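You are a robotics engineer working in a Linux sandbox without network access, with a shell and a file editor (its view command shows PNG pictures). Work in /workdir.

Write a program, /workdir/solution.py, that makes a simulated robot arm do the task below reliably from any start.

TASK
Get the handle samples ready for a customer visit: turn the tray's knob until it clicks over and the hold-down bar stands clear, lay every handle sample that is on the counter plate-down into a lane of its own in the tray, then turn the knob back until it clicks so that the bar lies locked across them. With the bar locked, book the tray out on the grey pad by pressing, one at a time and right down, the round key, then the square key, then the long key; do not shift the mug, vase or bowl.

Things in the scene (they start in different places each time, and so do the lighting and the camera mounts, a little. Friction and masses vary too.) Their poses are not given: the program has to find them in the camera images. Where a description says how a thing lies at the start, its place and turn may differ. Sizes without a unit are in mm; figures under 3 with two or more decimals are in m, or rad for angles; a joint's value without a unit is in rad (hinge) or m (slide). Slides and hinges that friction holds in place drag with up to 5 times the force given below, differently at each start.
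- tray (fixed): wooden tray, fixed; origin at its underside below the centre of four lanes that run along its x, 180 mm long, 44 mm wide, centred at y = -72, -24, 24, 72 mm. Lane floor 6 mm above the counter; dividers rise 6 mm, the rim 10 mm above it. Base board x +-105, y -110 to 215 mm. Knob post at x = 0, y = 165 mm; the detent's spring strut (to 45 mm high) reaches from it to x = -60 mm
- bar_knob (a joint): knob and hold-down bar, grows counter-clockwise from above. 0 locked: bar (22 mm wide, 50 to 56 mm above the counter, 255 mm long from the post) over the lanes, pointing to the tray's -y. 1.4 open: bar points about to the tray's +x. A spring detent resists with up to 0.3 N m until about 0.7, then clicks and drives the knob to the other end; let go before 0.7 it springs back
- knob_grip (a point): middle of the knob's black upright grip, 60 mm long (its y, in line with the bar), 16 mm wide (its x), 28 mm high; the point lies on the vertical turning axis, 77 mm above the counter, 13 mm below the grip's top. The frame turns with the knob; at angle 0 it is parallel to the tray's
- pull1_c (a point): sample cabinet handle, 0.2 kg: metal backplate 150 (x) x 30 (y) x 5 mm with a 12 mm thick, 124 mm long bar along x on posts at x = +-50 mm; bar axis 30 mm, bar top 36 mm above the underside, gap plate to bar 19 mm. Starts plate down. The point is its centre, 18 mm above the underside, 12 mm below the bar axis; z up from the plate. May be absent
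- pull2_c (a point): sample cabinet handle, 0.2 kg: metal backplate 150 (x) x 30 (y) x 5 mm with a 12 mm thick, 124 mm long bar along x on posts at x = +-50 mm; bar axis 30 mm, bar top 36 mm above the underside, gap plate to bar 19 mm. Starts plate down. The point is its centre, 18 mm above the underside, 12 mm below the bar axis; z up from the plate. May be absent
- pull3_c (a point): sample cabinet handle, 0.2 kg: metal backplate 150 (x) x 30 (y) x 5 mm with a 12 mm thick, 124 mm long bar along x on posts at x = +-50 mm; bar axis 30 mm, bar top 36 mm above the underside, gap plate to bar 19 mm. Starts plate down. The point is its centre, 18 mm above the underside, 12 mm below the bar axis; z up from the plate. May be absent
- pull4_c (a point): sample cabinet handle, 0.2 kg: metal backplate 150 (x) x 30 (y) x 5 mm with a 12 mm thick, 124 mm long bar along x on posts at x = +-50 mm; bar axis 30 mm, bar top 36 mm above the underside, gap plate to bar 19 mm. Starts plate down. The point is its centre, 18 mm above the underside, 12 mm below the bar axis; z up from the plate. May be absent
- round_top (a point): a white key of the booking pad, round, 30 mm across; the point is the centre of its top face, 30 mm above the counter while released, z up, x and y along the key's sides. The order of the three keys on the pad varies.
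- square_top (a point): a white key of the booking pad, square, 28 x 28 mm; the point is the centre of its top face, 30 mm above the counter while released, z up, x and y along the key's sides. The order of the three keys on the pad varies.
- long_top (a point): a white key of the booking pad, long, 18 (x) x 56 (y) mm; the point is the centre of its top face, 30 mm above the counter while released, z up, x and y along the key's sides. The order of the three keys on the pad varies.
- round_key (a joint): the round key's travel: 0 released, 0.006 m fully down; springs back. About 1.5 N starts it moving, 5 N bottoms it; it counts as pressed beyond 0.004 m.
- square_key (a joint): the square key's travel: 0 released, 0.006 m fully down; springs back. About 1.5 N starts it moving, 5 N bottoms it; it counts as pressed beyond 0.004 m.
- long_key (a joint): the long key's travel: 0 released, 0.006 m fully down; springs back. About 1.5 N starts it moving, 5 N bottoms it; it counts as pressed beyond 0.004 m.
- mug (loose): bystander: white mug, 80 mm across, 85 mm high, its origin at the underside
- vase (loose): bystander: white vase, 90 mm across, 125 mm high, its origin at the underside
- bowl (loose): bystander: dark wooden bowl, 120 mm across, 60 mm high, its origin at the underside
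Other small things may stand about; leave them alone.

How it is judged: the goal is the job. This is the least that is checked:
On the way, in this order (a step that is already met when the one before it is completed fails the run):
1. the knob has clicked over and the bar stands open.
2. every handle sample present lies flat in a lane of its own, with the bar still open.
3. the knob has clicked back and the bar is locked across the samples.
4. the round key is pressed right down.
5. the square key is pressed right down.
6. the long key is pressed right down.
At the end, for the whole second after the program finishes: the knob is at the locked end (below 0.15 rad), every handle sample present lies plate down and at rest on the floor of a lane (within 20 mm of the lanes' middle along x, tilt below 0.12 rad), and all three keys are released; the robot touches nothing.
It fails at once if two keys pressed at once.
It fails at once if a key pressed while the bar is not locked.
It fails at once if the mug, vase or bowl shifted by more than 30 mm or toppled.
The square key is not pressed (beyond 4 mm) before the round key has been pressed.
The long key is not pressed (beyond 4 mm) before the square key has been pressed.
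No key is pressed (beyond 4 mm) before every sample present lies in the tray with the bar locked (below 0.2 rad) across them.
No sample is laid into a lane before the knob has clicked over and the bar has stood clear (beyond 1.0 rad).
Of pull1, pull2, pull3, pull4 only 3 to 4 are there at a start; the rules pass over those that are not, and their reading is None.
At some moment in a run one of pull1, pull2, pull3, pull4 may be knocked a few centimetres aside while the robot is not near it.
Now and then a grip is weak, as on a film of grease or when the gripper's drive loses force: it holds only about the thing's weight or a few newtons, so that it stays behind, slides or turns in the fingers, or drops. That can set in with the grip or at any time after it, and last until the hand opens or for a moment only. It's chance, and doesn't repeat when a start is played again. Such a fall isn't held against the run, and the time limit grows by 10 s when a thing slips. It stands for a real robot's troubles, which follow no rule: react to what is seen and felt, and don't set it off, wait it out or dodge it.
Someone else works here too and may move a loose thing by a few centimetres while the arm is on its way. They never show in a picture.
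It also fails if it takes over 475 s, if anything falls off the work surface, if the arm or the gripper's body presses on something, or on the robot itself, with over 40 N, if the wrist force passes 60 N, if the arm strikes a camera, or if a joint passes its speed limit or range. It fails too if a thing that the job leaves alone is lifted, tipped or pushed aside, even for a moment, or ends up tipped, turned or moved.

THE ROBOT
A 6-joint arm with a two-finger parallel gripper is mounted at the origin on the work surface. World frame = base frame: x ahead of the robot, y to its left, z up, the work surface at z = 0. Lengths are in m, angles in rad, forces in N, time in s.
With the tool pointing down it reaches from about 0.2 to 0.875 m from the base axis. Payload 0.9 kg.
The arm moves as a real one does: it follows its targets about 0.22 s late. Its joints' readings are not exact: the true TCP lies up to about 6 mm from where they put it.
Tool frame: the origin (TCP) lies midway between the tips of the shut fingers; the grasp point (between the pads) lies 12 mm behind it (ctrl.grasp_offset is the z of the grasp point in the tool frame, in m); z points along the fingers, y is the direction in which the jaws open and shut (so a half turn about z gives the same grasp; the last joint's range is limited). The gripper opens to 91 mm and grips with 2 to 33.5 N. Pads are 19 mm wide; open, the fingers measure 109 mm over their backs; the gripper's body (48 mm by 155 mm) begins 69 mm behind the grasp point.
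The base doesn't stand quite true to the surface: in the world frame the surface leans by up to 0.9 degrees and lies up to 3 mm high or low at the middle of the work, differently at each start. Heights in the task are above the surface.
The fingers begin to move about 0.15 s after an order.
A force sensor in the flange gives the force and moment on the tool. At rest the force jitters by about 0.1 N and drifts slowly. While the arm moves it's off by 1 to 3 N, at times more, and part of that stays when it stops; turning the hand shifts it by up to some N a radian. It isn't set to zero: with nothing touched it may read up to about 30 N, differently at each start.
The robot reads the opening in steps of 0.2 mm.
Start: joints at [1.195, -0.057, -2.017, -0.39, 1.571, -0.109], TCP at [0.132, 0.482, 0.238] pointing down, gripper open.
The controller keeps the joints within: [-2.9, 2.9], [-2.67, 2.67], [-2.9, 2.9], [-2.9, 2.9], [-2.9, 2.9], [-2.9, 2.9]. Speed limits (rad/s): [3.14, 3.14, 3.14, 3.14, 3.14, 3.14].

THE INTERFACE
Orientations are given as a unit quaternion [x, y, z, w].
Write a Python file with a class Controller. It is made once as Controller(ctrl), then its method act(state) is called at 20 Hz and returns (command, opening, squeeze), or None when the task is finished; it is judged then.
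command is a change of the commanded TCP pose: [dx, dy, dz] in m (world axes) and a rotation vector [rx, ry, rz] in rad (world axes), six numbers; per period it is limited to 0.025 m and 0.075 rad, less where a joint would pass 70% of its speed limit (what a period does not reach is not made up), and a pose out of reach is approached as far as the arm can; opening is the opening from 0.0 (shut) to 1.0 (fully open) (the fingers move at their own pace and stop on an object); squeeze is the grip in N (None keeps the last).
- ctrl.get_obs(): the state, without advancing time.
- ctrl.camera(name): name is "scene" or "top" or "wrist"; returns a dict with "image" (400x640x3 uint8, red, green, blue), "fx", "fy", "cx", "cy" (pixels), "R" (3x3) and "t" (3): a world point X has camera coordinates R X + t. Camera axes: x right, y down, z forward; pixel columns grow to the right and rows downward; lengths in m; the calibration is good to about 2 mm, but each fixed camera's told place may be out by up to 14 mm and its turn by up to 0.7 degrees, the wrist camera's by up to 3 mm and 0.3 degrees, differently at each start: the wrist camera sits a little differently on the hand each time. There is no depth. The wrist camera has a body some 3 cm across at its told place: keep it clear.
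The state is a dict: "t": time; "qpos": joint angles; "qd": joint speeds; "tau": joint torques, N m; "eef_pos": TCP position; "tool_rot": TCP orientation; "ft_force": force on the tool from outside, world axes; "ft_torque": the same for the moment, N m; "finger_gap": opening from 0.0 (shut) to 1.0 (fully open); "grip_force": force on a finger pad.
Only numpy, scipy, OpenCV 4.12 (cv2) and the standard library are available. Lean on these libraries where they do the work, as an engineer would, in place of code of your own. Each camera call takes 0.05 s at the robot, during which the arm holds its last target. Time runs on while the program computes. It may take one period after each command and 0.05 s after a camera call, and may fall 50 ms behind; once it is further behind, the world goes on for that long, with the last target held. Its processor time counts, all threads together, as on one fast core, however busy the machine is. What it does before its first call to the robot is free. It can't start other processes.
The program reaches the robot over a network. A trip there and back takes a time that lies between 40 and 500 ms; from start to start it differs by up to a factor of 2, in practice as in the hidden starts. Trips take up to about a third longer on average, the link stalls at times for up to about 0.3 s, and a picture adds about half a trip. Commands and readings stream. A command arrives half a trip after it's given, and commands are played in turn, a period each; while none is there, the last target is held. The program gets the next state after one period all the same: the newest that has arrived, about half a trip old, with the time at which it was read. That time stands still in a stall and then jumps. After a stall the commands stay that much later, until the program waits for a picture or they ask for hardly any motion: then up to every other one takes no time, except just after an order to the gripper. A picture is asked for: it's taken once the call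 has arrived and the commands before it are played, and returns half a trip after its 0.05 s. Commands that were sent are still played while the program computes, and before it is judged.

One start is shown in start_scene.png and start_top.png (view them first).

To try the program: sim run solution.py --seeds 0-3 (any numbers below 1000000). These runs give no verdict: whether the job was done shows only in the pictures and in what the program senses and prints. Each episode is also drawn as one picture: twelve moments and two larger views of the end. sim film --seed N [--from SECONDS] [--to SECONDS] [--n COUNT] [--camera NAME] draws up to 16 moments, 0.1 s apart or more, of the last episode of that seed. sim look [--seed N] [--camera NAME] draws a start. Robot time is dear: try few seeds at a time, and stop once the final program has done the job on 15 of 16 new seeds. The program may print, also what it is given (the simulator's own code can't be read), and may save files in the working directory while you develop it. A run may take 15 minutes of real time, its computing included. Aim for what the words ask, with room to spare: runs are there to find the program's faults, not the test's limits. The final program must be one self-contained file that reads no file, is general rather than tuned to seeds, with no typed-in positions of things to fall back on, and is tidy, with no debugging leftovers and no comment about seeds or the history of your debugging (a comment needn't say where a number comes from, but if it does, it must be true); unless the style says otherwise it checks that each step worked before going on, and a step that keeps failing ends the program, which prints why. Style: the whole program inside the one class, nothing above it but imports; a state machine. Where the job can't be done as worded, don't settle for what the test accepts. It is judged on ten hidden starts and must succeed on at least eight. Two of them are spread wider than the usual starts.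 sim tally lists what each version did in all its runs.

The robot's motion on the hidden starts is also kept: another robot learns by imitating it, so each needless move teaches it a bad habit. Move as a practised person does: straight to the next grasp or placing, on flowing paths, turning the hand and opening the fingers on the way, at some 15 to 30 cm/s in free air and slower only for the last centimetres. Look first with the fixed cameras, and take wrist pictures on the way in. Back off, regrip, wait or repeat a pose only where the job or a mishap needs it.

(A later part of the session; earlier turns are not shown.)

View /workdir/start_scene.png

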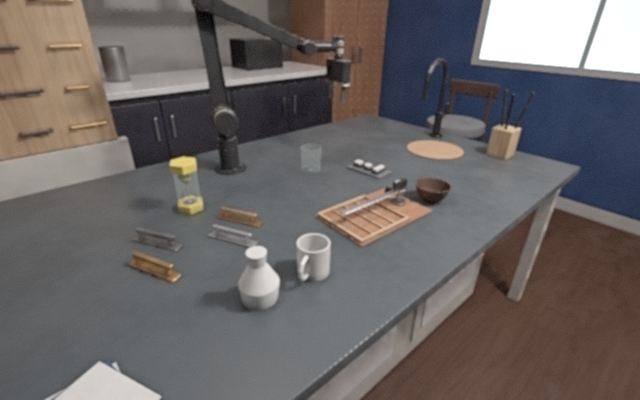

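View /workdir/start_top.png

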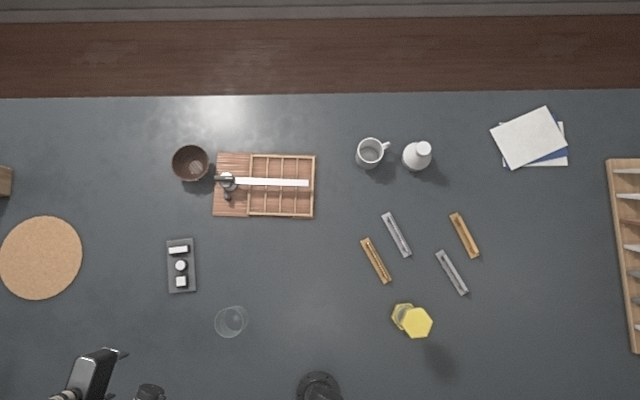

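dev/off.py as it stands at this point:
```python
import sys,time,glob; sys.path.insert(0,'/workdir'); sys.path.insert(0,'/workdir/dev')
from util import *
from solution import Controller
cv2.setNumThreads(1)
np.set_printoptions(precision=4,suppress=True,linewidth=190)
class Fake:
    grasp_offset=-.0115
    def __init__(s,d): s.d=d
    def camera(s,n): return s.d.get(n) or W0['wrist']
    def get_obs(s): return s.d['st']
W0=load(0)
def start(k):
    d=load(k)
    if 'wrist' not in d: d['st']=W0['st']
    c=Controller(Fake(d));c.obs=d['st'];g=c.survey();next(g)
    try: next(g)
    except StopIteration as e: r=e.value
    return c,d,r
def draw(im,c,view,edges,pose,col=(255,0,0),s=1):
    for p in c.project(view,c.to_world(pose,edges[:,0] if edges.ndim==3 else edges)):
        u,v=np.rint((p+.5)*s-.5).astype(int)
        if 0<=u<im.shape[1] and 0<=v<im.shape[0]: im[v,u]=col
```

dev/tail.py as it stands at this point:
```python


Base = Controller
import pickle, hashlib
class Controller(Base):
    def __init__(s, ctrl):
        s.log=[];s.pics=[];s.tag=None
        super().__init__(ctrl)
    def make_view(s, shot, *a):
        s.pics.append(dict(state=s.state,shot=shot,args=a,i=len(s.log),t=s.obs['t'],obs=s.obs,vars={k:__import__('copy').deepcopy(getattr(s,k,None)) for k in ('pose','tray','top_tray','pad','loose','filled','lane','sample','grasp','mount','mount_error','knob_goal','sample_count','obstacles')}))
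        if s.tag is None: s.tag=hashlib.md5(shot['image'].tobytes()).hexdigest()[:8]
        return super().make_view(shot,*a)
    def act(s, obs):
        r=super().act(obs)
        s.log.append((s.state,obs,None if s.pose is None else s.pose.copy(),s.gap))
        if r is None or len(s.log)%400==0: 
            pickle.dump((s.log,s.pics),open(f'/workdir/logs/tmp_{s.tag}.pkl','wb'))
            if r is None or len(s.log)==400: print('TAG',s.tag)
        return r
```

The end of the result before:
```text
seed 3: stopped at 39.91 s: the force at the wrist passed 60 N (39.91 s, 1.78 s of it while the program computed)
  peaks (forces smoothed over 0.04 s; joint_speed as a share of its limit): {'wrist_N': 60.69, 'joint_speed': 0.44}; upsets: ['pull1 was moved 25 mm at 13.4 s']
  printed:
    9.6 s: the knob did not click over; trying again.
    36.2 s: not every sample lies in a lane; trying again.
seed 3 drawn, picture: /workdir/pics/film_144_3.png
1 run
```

```bash
cd /workdir; sed -i 's/len(s.log)%400==0/len(s.log)%20==0/; s/len(s.log)==400/len(s.log)==20/; s/pickle.dump((s.log,s.pics),open(f.\/workdir\/logs\/tmp_{s.tag}.pkl.,.wb.))/s.flush()/' dev/tail.py; cat >> dev/tail.py <<'E'
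    nl=0;npics=0
    def flush(s):
        with open(f'/workdir/logs/tmp_{s.tag}.pkl','ab') as f: pickle.dump((s.log[s.nl:],s.pics[s.npics:]),f)
        s.nl,s.npics=len(s.log),len(s.pics)
E
cat >> dev/util.py <<'E'
def readlog(k):
    L,P=[],[]
    with open(f'/workdir/logs/{k}.pkl','rb') as f:
        while True:
            try: a,b=pickle.load(f)
            except EOFError: return L,P
            L+=a;P+=b
E
cat > dev/show.py <<'E'
from off import *
from scipy.spatial.transform import Rotation as Ro
L,P=readlog(sys.argv[1]);a,b=float(sys.argv[2]),float(sys.argv[3]);st=int(sys.argv[4]) if len(sys.argv)>4 else 1
np.set_printoptions(precision=1)
f0=L[0][1]['ft_force']
for i,(s,o,p,g) in enumerate(L):
    if a<=o['t']<=b and p is not None and i%st==0:
        y=(Ro.from_quat(o['tool_rot'])*Ro.from_euler('x',np.pi)).as_euler('ZYX')
        print(i,s[:12],f"{o['t']:.2f}",p[:3]*1e3,f'{p[3]:.2f}',(o['eef_pos']-p[:3])*1e3,np.degrees(y-p[3:]),f"g{g*1e3:.0f}/{o['finger_gap']*91:.1f} {o['grip_force']:.0f}N",o['ft_force']-f0,f"{o['ft_torque'][2]:.2f}")
E
cd dev; python3 show.py 3 0 2.5; python3 show.py 3 5 10.5 2;  python3 show.py 3 12 22 2
```

View /workdir/pics/film_144_3.png

```text
1 reach_knob 0.00 [133.7 480.5 237. ] 1.30 [-0.8  0.8 -0. ] [0.4 0.  0. ] g42/91.0 0N [0. 0. 0.] -0.01
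2 reach_knob 2.28 [134.7 479.4 237. ] 1.29 [-1.8  2.1  0. ] [ 0.9  0.  -0. ] g42/91.0 0N [-0.2  0.1 -0.1] -0.01
3 reach_knob 2.33 [136.8 476.9 237. ] 1.27 [-3.9  4.5 -0. ] [ 1.9  0.  -0. ] g42/91.0 0N [-0.1 -0.1 -0.1] -0.02
4 reach_knob 2.38 [139.9 473.4 237. ] 1.24 [-6.9  8.  -0. ] [ 3.4  0.  -0. ] g42/91.0 0N [-0.2  0.1 -0.2] -0.01
5 reach_knob 2.44 [143.8 468.9 237. ] 1.21 [-10.8  12.5   0. ] [ 5.4  0.  -0. ] g42/91.0 0N [-0.3 -0.4 -0.1] -0.01
6 reach_knob 2.49 [148.5 463.4 237. ] 1.17 [-15.6  18.   -0. ] [ 7.7  0.  -0. ] g42/91.0 0N [-0.3 -0.1 -0.1] -0.01
58 reach_knob 5.08 [443.9 123.2 141.8] -1.38 [-85.1  99.1  89.7] [42.2 -0.4  0.2] g42/42.0 0N [ 1.4 -3.5 -0.3] 0.00
60 reach_knob 5.20 [453.1 112.6 130.8] -1.46 [-80.2  93.6  92. ] [39.8 -0.4  0.2] g42/42.0 0N [-1.4 -2.8 -0.6] -0.00
62 reach_knob 5.30 [459.3 105.5 123.5] -1.52 [-75.4  88.1  90. ] [37.4 -0.4  0.2] g42/42.0 0N [-0.1 -2.4 -1.1] 0.00
64 reach_knob 5.38 [462.1 102.3 120.2] -1.54 [-70.1  82.   85.3] [34.8 -0.4  0.2] g42/42.0 0N [ 0.2 -2.4 -0.1] -0.01
66 turn_knob 5.49 [463.3 102.6 120.2] -1.54 [-59.   67.5  71.7] [28.9 -0.4  0.2] g42/42.0 0N [-0.3 -2.7 -1.3] 0.00
68 turn_knob 6.43 [465.2 106.5 121.2] -1.53 [-4.  -3.9  0.1] [-0.6 -0.4  0.1] g42/42.0 0N [-1.6 -2.3 -0.3] 0.01
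70 turn_knob 6.53 [466.6 109.3 112.3] -1.53 [-5.2 -6.3  8.9] [-1.1 -0.3  0.1] g42/42.0 0N [-2.  -1.9  0.2] 0.00
72 turn_knob 6.63 [467.1 110.3  95.1] -1.52 [-5.7 -6.8 25.9] [-1.2 -0.1  0.1] g42/42.0 0N [-1.2 -1.4  0.2] 0.01
74 turn_knob 6.71 [467.2 110.5  81.7] -1.52 [-5.7 -7.1 39.3] [-1.3 -0.2  0.1] g42/42.0 0N [-1.6 -1.8 -0.1] 0.00
76 turn_knob 6.81 [467.2 110.5  74.9] -1.52 [-5.6 -7.4 46. ] [-1.3 -0.2  0.1] g42/42.0 0N [-1.7 -1.8  0.1] 0.01
78 turn_knob 6.91 [467.2 110.5  68.9] -1.52 [-5.2 -7.6 52.3] [-1.3 -0.3  0.1] g42/42.0 0N [-1.7 -2.2 -0.3] 0.00
80 turn_knob 7.04 [467.2 110.5  65.5] -1.52 [-3.5 -6.6 56.1] [-0.9 -0.6  0.2] g42/42.0 0N [-1.6 -3.4 -0.2] 0.00
82 turn_knob 7.13 [467.2 110.5  65.5] -1.52 [-2.1 -3.3 52.4] [-0.5 -0.4  0.2] g0/42.0 0N [-0.8 -2.4 -1.8] 0.01
84 turn_knob 7.22 [467.2 110.5  65.5] -1.52 [-0.7 -0.  44.6] [-0.2 -0.2  0.3] g0/42.0 0N [-0.5 -2.2 -0.6] 0.02
86 turn_knob 7.32 [467.2 110.5  65.5] -1.52 [-0.5  1.5 35. ] [ 0.  -0.1  0.2] g0/42.0 0N [-2.  -2.5 -0.3] 0.01
88 turn_knob 7.42 [467.2 110.5  65.5] -1.51 [-0.5  2.1 23.8] [-0.3 -0.1  0.2] g0/42.0 0N [-1.5 -1.7 -0.9] 0.01
90 turn_knob 7.53 [467.2 110.5  65.5] -1.48 [-0.6  2.  15.5] [-2.4 -0.2  0.2] g0/42.0 0N [-0.6 -2.5 -0.8] 0.00
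92 turn_knob 7.64 [467.2 110.5  65.5] -1.40 [-0.9  1.7  8.3] [-7.  -0.2  0.1] g0/42.0 0N [-1.7 -2.4 -0.5] 0.01
94 turn_knob 7.74 [467.2 110.5  65.5] -1.28 [-1.   1.4  4.6] [-13.8  -0.2   0.1] g0/40.9 0N [-1.7 -2.7 -0.6] 0.01
96 turn_knob 7.83 [467.2 110.5  65.5] -1.15 [-1.   1.1  3. ] [-21.5  -0.2   0.1] g0/30.5 0N [-1.3 -2.5 -0.6] 0.00
98 turn_knob 7.91 [467.2 110.5  65.5] -1.01 [-1.2  0.9  2.3] [-29.2  -0.2   0.1] g0/19.8 8N [-14.2  -3.5  11.7] -0.09
100 turn_knob 8.01 [467.2 110.5  65.5] -0.88 [-3.   0.8  2.1] [-36.8  -0.5   0.1] g0/16.1 33N [-21.7  -5.1  20.8] -0.18
102 turn_knob 8.13 [467.2 110.5  65.5] -0.74 [-3.   0.8  2.1] [-44.   -0.5   0.1] g0/16.1 33N [-22.5  -5.   21.5] -0.37
104 turn_knob 8.20 [467.2 110.5  65.5] -0.61 [-3.   0.8  2.1] [-50.6  -0.5   0.1] g0/16.1 33N [-23.3  -4.9  22. ] -0.38
106 turn_knob 8.29 [467.2 110.5  65.5] -0.47 [-3.1  0.8  2.1] [-55.5  -0.5   0. ] g0/16.1 33N [-24.1  -4.2  24. ] -0.41
108 turn_knob 8.40 [467.2 110.5  65.5] -0.34 [-3.4  0.8  2.1] [-57.7  -0.5   0. ] g0/16.1 33N [-25.8  -6.1  25.6] -0.42
110 turn_knob 8.50 [467.2 110.5  65.5] -0.24 [-3.7  0.7  2.1] [-57.   -0.5  -0.1] g0/16.1 33N [-26.9  -4.8  26.8] -0.42
112 turn_knob 8.61 [467.2 110.5  65.5] -0.19 [-4.   0.5  2. ] [-52.7  -0.5  -0.1] g0/16.1 33N [-27.5  -5.2  26.6] -0.38
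114 turn_knob 8.70 [467.2 110.5  65.5] -0.16 [-4.3  0.3  2. ] [-47.   -0.5  -0.2] g0/16.1 33N [-28.3  -5.9  27. ] -0.32
116 turn_knob 8.80 [467.2 110.5  65.5] -0.16 [-4.6  0.1  2. ] [-39.4  -0.5  -0.3] g42/16.1 33N [-29.5  -7.   27.1] -0.26
118 reach_knob 9.68 [467.2 110.5  69.6] -0.16 [-1.9  1.5 -3.1] [-0.  -0.2  0.2] g42/40.9 0N [ 0.  -2.3 -0.5] -0.01
120 reach_knob 9.78 [467.2 110.5  81.4] -0.16 [ -1.5   1.  -14.8] [ 0.1 -0.3  0. ] g42/41.8 0N [-0.1 -2.  -0.4] -0.02
122 reach_knob 9.88 [467.2 110.5 100.6] -0.17 [ -1.3   0.9 -33.8] [ 0.6 -0.3  0. ] g42/42.0 0N [-0.2 -2.1 -0.5] -0.00
124 reach_knob 9.97 [467.2 110.5 116.8] -0.23 [ -1.2   0.9 -50. ] [ 3.9 -0.3  0.1] g42/42.0 0N [-0.2 -1.9 -0.5] -0.01
126 reach_knob 10.03 [467.2 110.5 127. ] -0.34 [ -1.2   0.9 -60.1] [10.1 -0.3  0.1] g42/42.0 0N [-0.  -1.9 -0.3] -0.01
128 reach_knob 10.08 [467.2 110.5 131.3] -0.47 [ -1.1   0.9 -64.4] [17.7 -0.3  0.1] g42/42.0 0N [-0.2 -1.9 -0.6] -0.00
130 reach_knob 10.29 [467.2 110.4 132. ] -0.61 [ -1.3   0.8 -65. ] [25.4 -0.3  0.1] g42/42.0 0N [ 0.1 -2.4 -0.5] -0.01
132 reach_knob 10.35 [467.2 110.4 132. ] -0.74 [ -1.5   0.7 -63.9] [33.1 -0.2  0.1] g42/42.0 0N [-0.4 -2.1 -1.4] -0.01
134 reach_knob 10.45 [467.2 110.4 132. ] -0.88 [ -1.5   0.2 -57.3] [40.7 -0.2  0.1] g42/42.0 0N [-1.  -2.1 -1.6] -0.00
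152 reach_sample 12.07 [478.5  90.1 130.8] -1.48 [-12.3  21.    2.5] [-2.  -0.2  0.1] g42/42.0 0N [-1.6 -2.5 -1. ] 0.00
154 reach_sample 12.20 [489.3  70.6 129.6] -1.44 [-23.2  40.9   3.8] [-4.3 -0.2  0.1] g42/42.0 0N [-1.7 -2.3 -0.9] 0.01
156 reach_sample 12.30 [501.6  48.5 128.3] -1.40 [-35.6  63.    5.1] [-6.8 -0.2  0.1] g42/42.0 0N [-1.5 -2.3 -0.9] 0.02
158 reach_sample 12.38 [513.9  26.4 127. ] -1.36 [-47.9  85.1   6.4] [-9.3 -0.2  0.1] g42/42.0 0N [-1.4 -2.3 -0.7] 0.01
160 reach_sample 12.48 [526.2   4.3 125.7] -1.31 [-60.1 107.1   7.8] [-11.8  -0.2   0.1] g42/42.0 0N [-1.5 -2.1 -1.1] 0.01
162 reach_sample 12.58 [538.5 -17.8 124.4] -1.27 [-71.1 127.2   9.7] [-13.9  -0.2   0.2] g42/42.0 0N [-1.4 -1.5 -1.2] 0.01
164 reach_sample 12.72 [550.9 -39.9 123.1] -1.23 [-77.9 139.4  10.3] [-15.2  -0.2   0.2] g42/42.0 0N [-1.7 -0.2 -0.2] 0.01
166 reach_sample 12.79 [563.2 -62.  121.8] -1.18 [-84.6 151.7  11.1] [-16.6  -0.3   0.2] g42/42.0 0N [-1.5 -1.6  0.1] -0.00
168 reach_sample 12.89 [575.5 -84.1 120.5] -1.14 [-87.  156.8  11.4] [-17.2  -0.3   0.2] g42/42.0 0N [-0.  -2.2 -1.6] 0.00
170 reach_sample 12.99 [ 587.8 -106.2  119.2] -1.10 [-89.2 160.1  11.8] [-17.7  -0.3   0.2] g42/42.0 0N [-1.3 -1.5 -0. ] -0.01
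172 reach_sample 13.10 [ 600.1 -128.3  117.9] -1.05 [-90.3 162.5  11.9] [-18.   -0.3   0.2] g42/42.0 0N [-1.7 -2.7 -0.7] 0.00
174 reach_sample 13.20 [ 612.4 -150.4  116.6] -1.01 [-91.  164.8  12.1] [-18.   -0.3   0.2] g42/42.0 0N [-2.1 -1.6 -0.7] 0.01
176 reach_sample 13.31 [ 624.7 -172.5  115.3] -0.97 [-90.7 164.2  12.4] [-18.   -0.4   0.2] g42/42.0 0N [-2.4 -3.2  0.2] 0.00
178 reach_sample 13.38 [ 637.1 -194.6  114. ] -0.92 [-95.5 172.7  12.9] [-19.   -0.4   0.2] g42/42.0 0N [ 0.2 -3.3  1.6] 0.01
180 reach_sample 13.47 [ 649.4 -216.7  112.7] -0.88 [-96.1 174.4  13. ] [-19.1  -0.4   0.2] g42/42.0 0N [ 0.  -2.5 -0.4] 0.00
182 reach_sample 13.52 [ 661.4 -238.3  111.5] -0.84 [-103.1  187.    13.7] [-20.5  -0.4   0.2] g42/42.0 0N [-1.5 -3.  -2.3] 0.00
184 reach_sample 13.62 [ 670.4 -254.5  110.5] -0.81 [-100.2  181.8   13.5] [-20.   -0.4   0.2] g42/42.0 0N [-1.5 -3.5 -1.8] 0.01
186 reach_sample 13.82 [ 675.8 -264.2  109.9] -0.79 [-80.7 146.8  11.5] [-16.   -0.4   0.2] g42/42.0 0N [-0.2 -4.  -0. ] 0.01
188 reach_sample 13.90 [ 677.7 -267.5  109.7] -0.78 [-73.3 133.7  10.7] [-14.5  -0.4   0.2] g42/42.0 0N [-1.3 -2.7 -1.5] -0.00
190 pick_sample 14.79 [ 676.  -266.9  106.4] -0.78 [-0.4  0.9  5.3] [ 0.1 -0.4  0.1] g42/42.0 0N [-1.  -2.4 -0.8] -0.00
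192 pick_sample 14.88 [ 671.3 -265.2   96.7] -0.79 [ 5.  -0.7 14.8] [ 0.6 -0.3  0.1] g42/42.0 0N [-1.2 -2.4 -0.3] -0.01
194 pick_sample 14.93 [ 665.6 -263.1   79.4] -0.80 [11.  -2.3 32.1] [ 1.1 -0.3  0.1] g42/42.0 0N [-1.2 -2.6 -0.4] -0.00
196 pick_sample 14.93 [ 662.3 -261.9   55.9] -0.80 [14.3 -3.6 55.6] [ 1.4 -0.3  0.1] g42/42.0 0N [-1.2 -2.6 -0.4] -0.00
198 pick_sample 15.13 [ 661.6 -261.6   37.8] -0.80 [15.6 -3.2 73.5] [ 1.5 -0.3  0.3] g42/42.0 0N [-0.8 -2.5 -0.5] -0.00
200 pick_sample 15.27 [ 661.6 -261.6   27.2] -0.80 [15.4 -3.9 84.1] [ 1.4 -0.3  0.3] g42/42.0 0N [-0.7 -2.5 -0.2] -0.00
202 pick_sample 15.38 [ 661.6 -261.6   21.2] -0.80 [15.3 -4.3 90. ] [ 1.4 -0.3  0.3] g42/42.0 0N [-0.3 -2.2 -0.3] 0.00
204 pick_sample 15.47 [ 661.6 -261.6   15.4] -0.80 [15.4 -4.9 95.8] [ 1.4 -0.4  0.3] g42/42.0 0N [-0.3 -2.5 -0.5] 0.00
206 pick_sample 15.58 [ 661.6 -261.6   12.4] -0.80 [13.7 -4.5 95.6] [ 1.2 -0.4  0.3] g42/42.0 0N [-0.7 -1.6 -0.3] -0.01
208 pick_sample 15.67 [ 661.6 -261.6   12.4] -0.80 [10.8 -3.5 88.7] [ 1.  -0.4  0.2] g0/42.0 0N [ 1.1 -1.6  0.7] 0.01
210 pick_sample 15.77 [ 661.6 -261.6   12.4] -0.80 [ 6.6 -1.9 74.5] [ 0.6 -0.4  0.2] g0/42.0 0N [-0.6 -2.5 -0.8] -0.01
212 pick_sample 15.83 [ 661.6 -261.6   12.4] -0.80 [ 4.  -1.  62.3] [ 0.4 -0.3  0.2] g0/42.0 0N [-1.2 -2.1 -1.3] 0.00
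214 carry_sample 15.93 [ 661.6 -261.6   14.1] -0.80 [ 1.2  0.1 42. ] [ 0.2 -0.2  0.2] g0/42.0 0N [-0.5 -3.  -0.4] 0.00
216 carry_sample 16.07 [ 661.6 -261.6   21.3] -0.80 [-0.5  0.7 16.1] [ 0.1 -0.2  0.1] g0/42.0 0N [-1.9 -2.7 -2.2] -0.01
218 carry_sample 16.18 [ 661.4 -261.3   36.9] -0.80 [-0.6  0.5 -9.7] [ 0.  -0.3  0.2] g0/42.0 0N [-0.1 -3.1 -0.3] 0.00
220 carry_sample 16.29 [ 656.9 -255.8   52.6] -0.78 [  3.8  -5.  -32. ] [-1.1 -0.3  0.2] g0/42.0 0N [-0.8 -2.6  0.1] -0.00
222 carry_sample 16.39 [ 646.1 -242.4   63.3] -0.73 [ 14.5 -18.3 -46.4] [-3.9 -0.3  0.2] g0/40.2 0N [-1.1 -2.8 -0.1] 0.00
224 carry_sample 16.46 [ 631.7 -224.6   68.2] -0.67 [ 28.9 -36.1 -52.5] [-7.7 -0.3  0.2] g0/32.7 0N [-1.  -2.6 -0.2] 0.00
226 carry_sample 16.56 [ 617.1 -206.5   69.3] -0.60 [ 43.6 -54.3 -54.5] [-11.5  -0.3   0.2] g0/18.7 0N [-1.  -2.4 -0.6] -0.01
228 carry_sample 16.63 [ 602.4 -188.4   69.3] -0.54 [ 58.2 -72.4 -54.7] [-15.3  -0.3   0.2] g0/11.3 18N [-1.5 -2.   0.3] 0.00
230 carry_sample 16.77 [ 587.8 -170.2   69.3] -0.47 [ 72.5 -90.4 -54.7] [-19.1  -0.2   0.1] g0/11.3 18N [-0.7 -2.5 -1.9] -0.01
232 carry_sample 16.88 [ 573.1 -152.1   69.3] -0.40 [  85.3 -107.9  -51. ] [-23.    0.1  -0.1] g0/11.3 18N [-0.3 -1.4 -5. ] 0.00
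234 carry_sample 16.98 [ 558.4 -134.    69.3] -0.34 [  99.2 -126.6  -38.4] [-26.5  -0.1  -0.2] g0/11.3 18N [-0.1 -2.1 -3.2] -0.00
236 carry_sample 17.06 [ 543.8 -115.8   69.3] -0.27 [ 111.5 -143.2  -25.4] [-29.7  -0.3  -0.1] g0/11.3 18N [ 0.5 -1.9 -1.7] 0.01
238 carry_sample 17.16 [529.1 -97.7  69.3] -0.20 [ 118.9 -152.9  -13. ] [-31.5  -0.4  -0.1] g0/11.3 18N [ 0.6 -2.1 -4.3] -0.01
240 carry_sample 17.23 [514.5 -79.6  69.3] -0.14 [ 125.4 -160.6   -6.8] [-33.2  -0.3  -0.1] g0/11.3 18N [ 0.1 -3.6 -3.9] 0.00
242 carry_sample 17.33 [499.8 -61.5  67.6] -0.07 [ 127.4 -162.6   -0.3] [-33.7  -0.3  -0.1] g0/11.3 18N [ 0.2 -3.7 -3.3] 0.00
244 carry_sample 17.43 [485.7 -44.1  61.8] -0.01 [ 127.9 -162.3    7.7] [-33.8  -0.2  -0.1] g0/11.3 18N [-0.5 -2.7 -4. ] 0.01
246 carry_sample 17.57 [476.4 -32.6  50.4] 0.03 [ 118.5 -148.4   20.1] [-31.1  -0.2  -0.1] g0/11.3 18N [-0.9 -1.6 -2.9] -0.00
248 carry_sample 17.68 [473.8 -29.3  37.5] 0.05 [ 104.6 -129.4   33.3] [-27.4  -0.2   0.2] g0/11.3 18N [ 1.7 -2.4 -1.8] 0.00
250 carry_sample 17.77 [473.8 -29.3  30.3] 0.05 [  91.2 -113.    40.7] [-23.9  -0.2   0.2] g0/11.3 18N [ 1.3 -1.3 -3. ] -0.01
252 carry_sample 17.86 [473.8 -29.3  24.4] 0.05 [ 79.  -98.   46.8] [-20.7  -0.2   0.2] g0/11.3 18N [-1.2 -0.9 -3.2] -0.01
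254 carry_sample 17.98 [473.8 -29.3  19.9] 0.05 [ 62.  -76.7  51.4] [-16.2  -0.2   0.2] g0/11.3 18N [ 0.8 -1.8 -3.3] -0.01
256 release_samp 18.07 [473.8 -29.3  18.4] 0.05 [ 47.5 -58.3  52.7] [-12.4  -0.3   0.2] g0/11.3 18N [-0.4 -1.2 -2.8] -0.01
258 release_samp 18.11 [473.8 -29.3  18.4] 0.05 [ 42.7 -52.3  52.4] [-11.1  -0.3   0.2] g42/11.3 18N [-0.4 -3.5 -3.9] -0.01
260 reach_sample 19.13 [473.8 -29.3  22.5] 0.05 [-0.3  0.7 -1.6] [ 0.1 -0.4  0.1] g42/40.6 0N [ 0.1 -1.6 -0.4] -0.01
262 reach_sample 19.23 [473.8 -29.3  34.3] 0.05 [ -0.6   0.8 -13.8] [ 0.1 -0.4  0.1] g42/41.8 0N [-0.2 -2.1 -0.4] -0.02
264 reach_sample 19.33 [473.8 -29.4  54.1] 0.05 [ -0.8   1.  -33.9] [ 0.1 -0.3  0.1] g42/42.0 0N [ 0.  -2.   0.1] -0.02
266 reach_sample 19.43 [473.2 -33.6  76.5] 0.06 [ -0.3   5.2 -56.5] [-0.7 -0.3  0.1] g42/42.0 0N [ 0.1 -2.2  0.2] -0.01
268 reach_sample 19.53 [471.5 -45.   93.7] 0.09 [  1.2  16.6 -73.8] [-2.6 -0.3  0.1] g42/42.0 0N [ 0.1 -2.1  0.1] -0.01
270 reach_sample 19.59 [469.1 -62.3 104.3] 0.15 [  3.7  34.  -84.4] [-5.7 -0.3  0.2] g42/42.0 0N [ 0.3 -2.1 -0.1] -0.01
272 reach_sample 19.67 [465.9 -84.7 109.2] 0.21 [  6.6  56.3 -89.2] [-9.6 -0.2  0.2] g42/42.0 0N [ 0.4 -1.7 -0.3] -0.01
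274 reach_sample 19.79 [ 462.6 -107.5  109.7] 0.28 [  8.6  79.3 -84.9] [-13.5  -0.    0.2] g42/42.0 0N [ 0.9 -2.6 -1.3] -0.01
276 reach_sample 19.89 [ 459.4 -130.3  109.7] 0.35 [ 11.7 102.2 -73.9] [-17.5  -0.    0.2] g42/42.0 0N [ 0.3 -1.8 -1. ] -0.00
278 reach_sample 19.98 [ 456.1 -153.1  109.7] 0.42 [ 15.4 124.4 -58.9] [-21.2  -0.1   0.2] g42/42.0 0N [-0.5 -1.4  0.1] -0.01
280 reach_sample 20.08 [ 452.9 -175.9  109.6] 0.49 [ 18.7 143.  -40.9] [-24.5  -0.1   0.2] g42/42.0 0N [ 0.3 -0.7 -1.1] -0.01
282 reach_sample 20.18 [ 449.6 -198.7  109.6] 0.56 [ 21.  156.5 -24.6] [-26.8  -0.2   0.2] g42/42.0 0N [ 0.6 -2.4 -1.5] -0.01
284 reach_sample 20.27 [ 446.3 -221.5  109.6] 0.63 [ 22.5 165.9 -13.4] [-28.4  -0.2   0.2] g42/42.0 0N [ 0.1 -0.6 -0.8] -0.01
286 reach_sample 20.38 [ 443.1 -244.3  109.5] 0.70 [ 23.2 170.   -5.8] [-29.2  -0.2   0.2] g42/42.0 0N [-0.2 -1.9 -0.6] -0.02
288 reach_sample 20.48 [ 439.8 -267.1  109.5] 0.77 [ 23.4 171.8  -2.2] [-29.5  -0.2   0.2] g42/42.0 0N [ 0.5 -1.6  0.4] -0.01
290 reach_sample 20.57 [ 436.6 -289.9  109.5] 0.84 [ 23.4 172.7  -0.2] [-29.7  -0.2   0.2] g42/42.0 0N [ 0.2 -2.  -0.6] -0.01
292 reach_sample 20.71 [ 433.3 -312.7  109.5] 0.91 [ 22.5 165.4   1.3] [-28.5  -0.2   0.1] g42/42.0 0N [-0.9 -3.  -1.2] 0.00
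294 reach_sample 20.82 [ 430.4 -332.8  109.4] 0.97 [ 21.4 160.6   1.6] [-27.9  -0.1   0. ] g42/42.0 0N [-0.2 -1.3 -0.9] -0.00
296 reach_sample 20.93 [ 428.5 -346.3  109.4] 1.01 [ 20.8 154.1   1.7] [-26.4  -0.2   0.1] g42/42.0 0N [ 2.2 -1.   0.6] -0.01
298 reach_sample 20.98 [ 427.7 -352.4  109.4] 1.03 [ 20.4 149.7   1.7] [-25.5  -0.3   0.2] g42/42.0 0N [ 0.8 -0.2 -1.3] -0.01
300 pick_sample 21.07 [ 426.9 -354.   107.8] 1.03 [ 18.1 129.    3.3] [-22.   -0.3   0.2] g42/42.0 0N [-0.5 -0.3 -0.7] -0.01
302 pick_sample 21.96 [ 424.6 -354.6  101. ] 1.04 [1.2 2.5 9.9] [-0.3 -0.2  0.2] g42/42.0 0N [-0.3 -0.4 -0.6] -0.01
```

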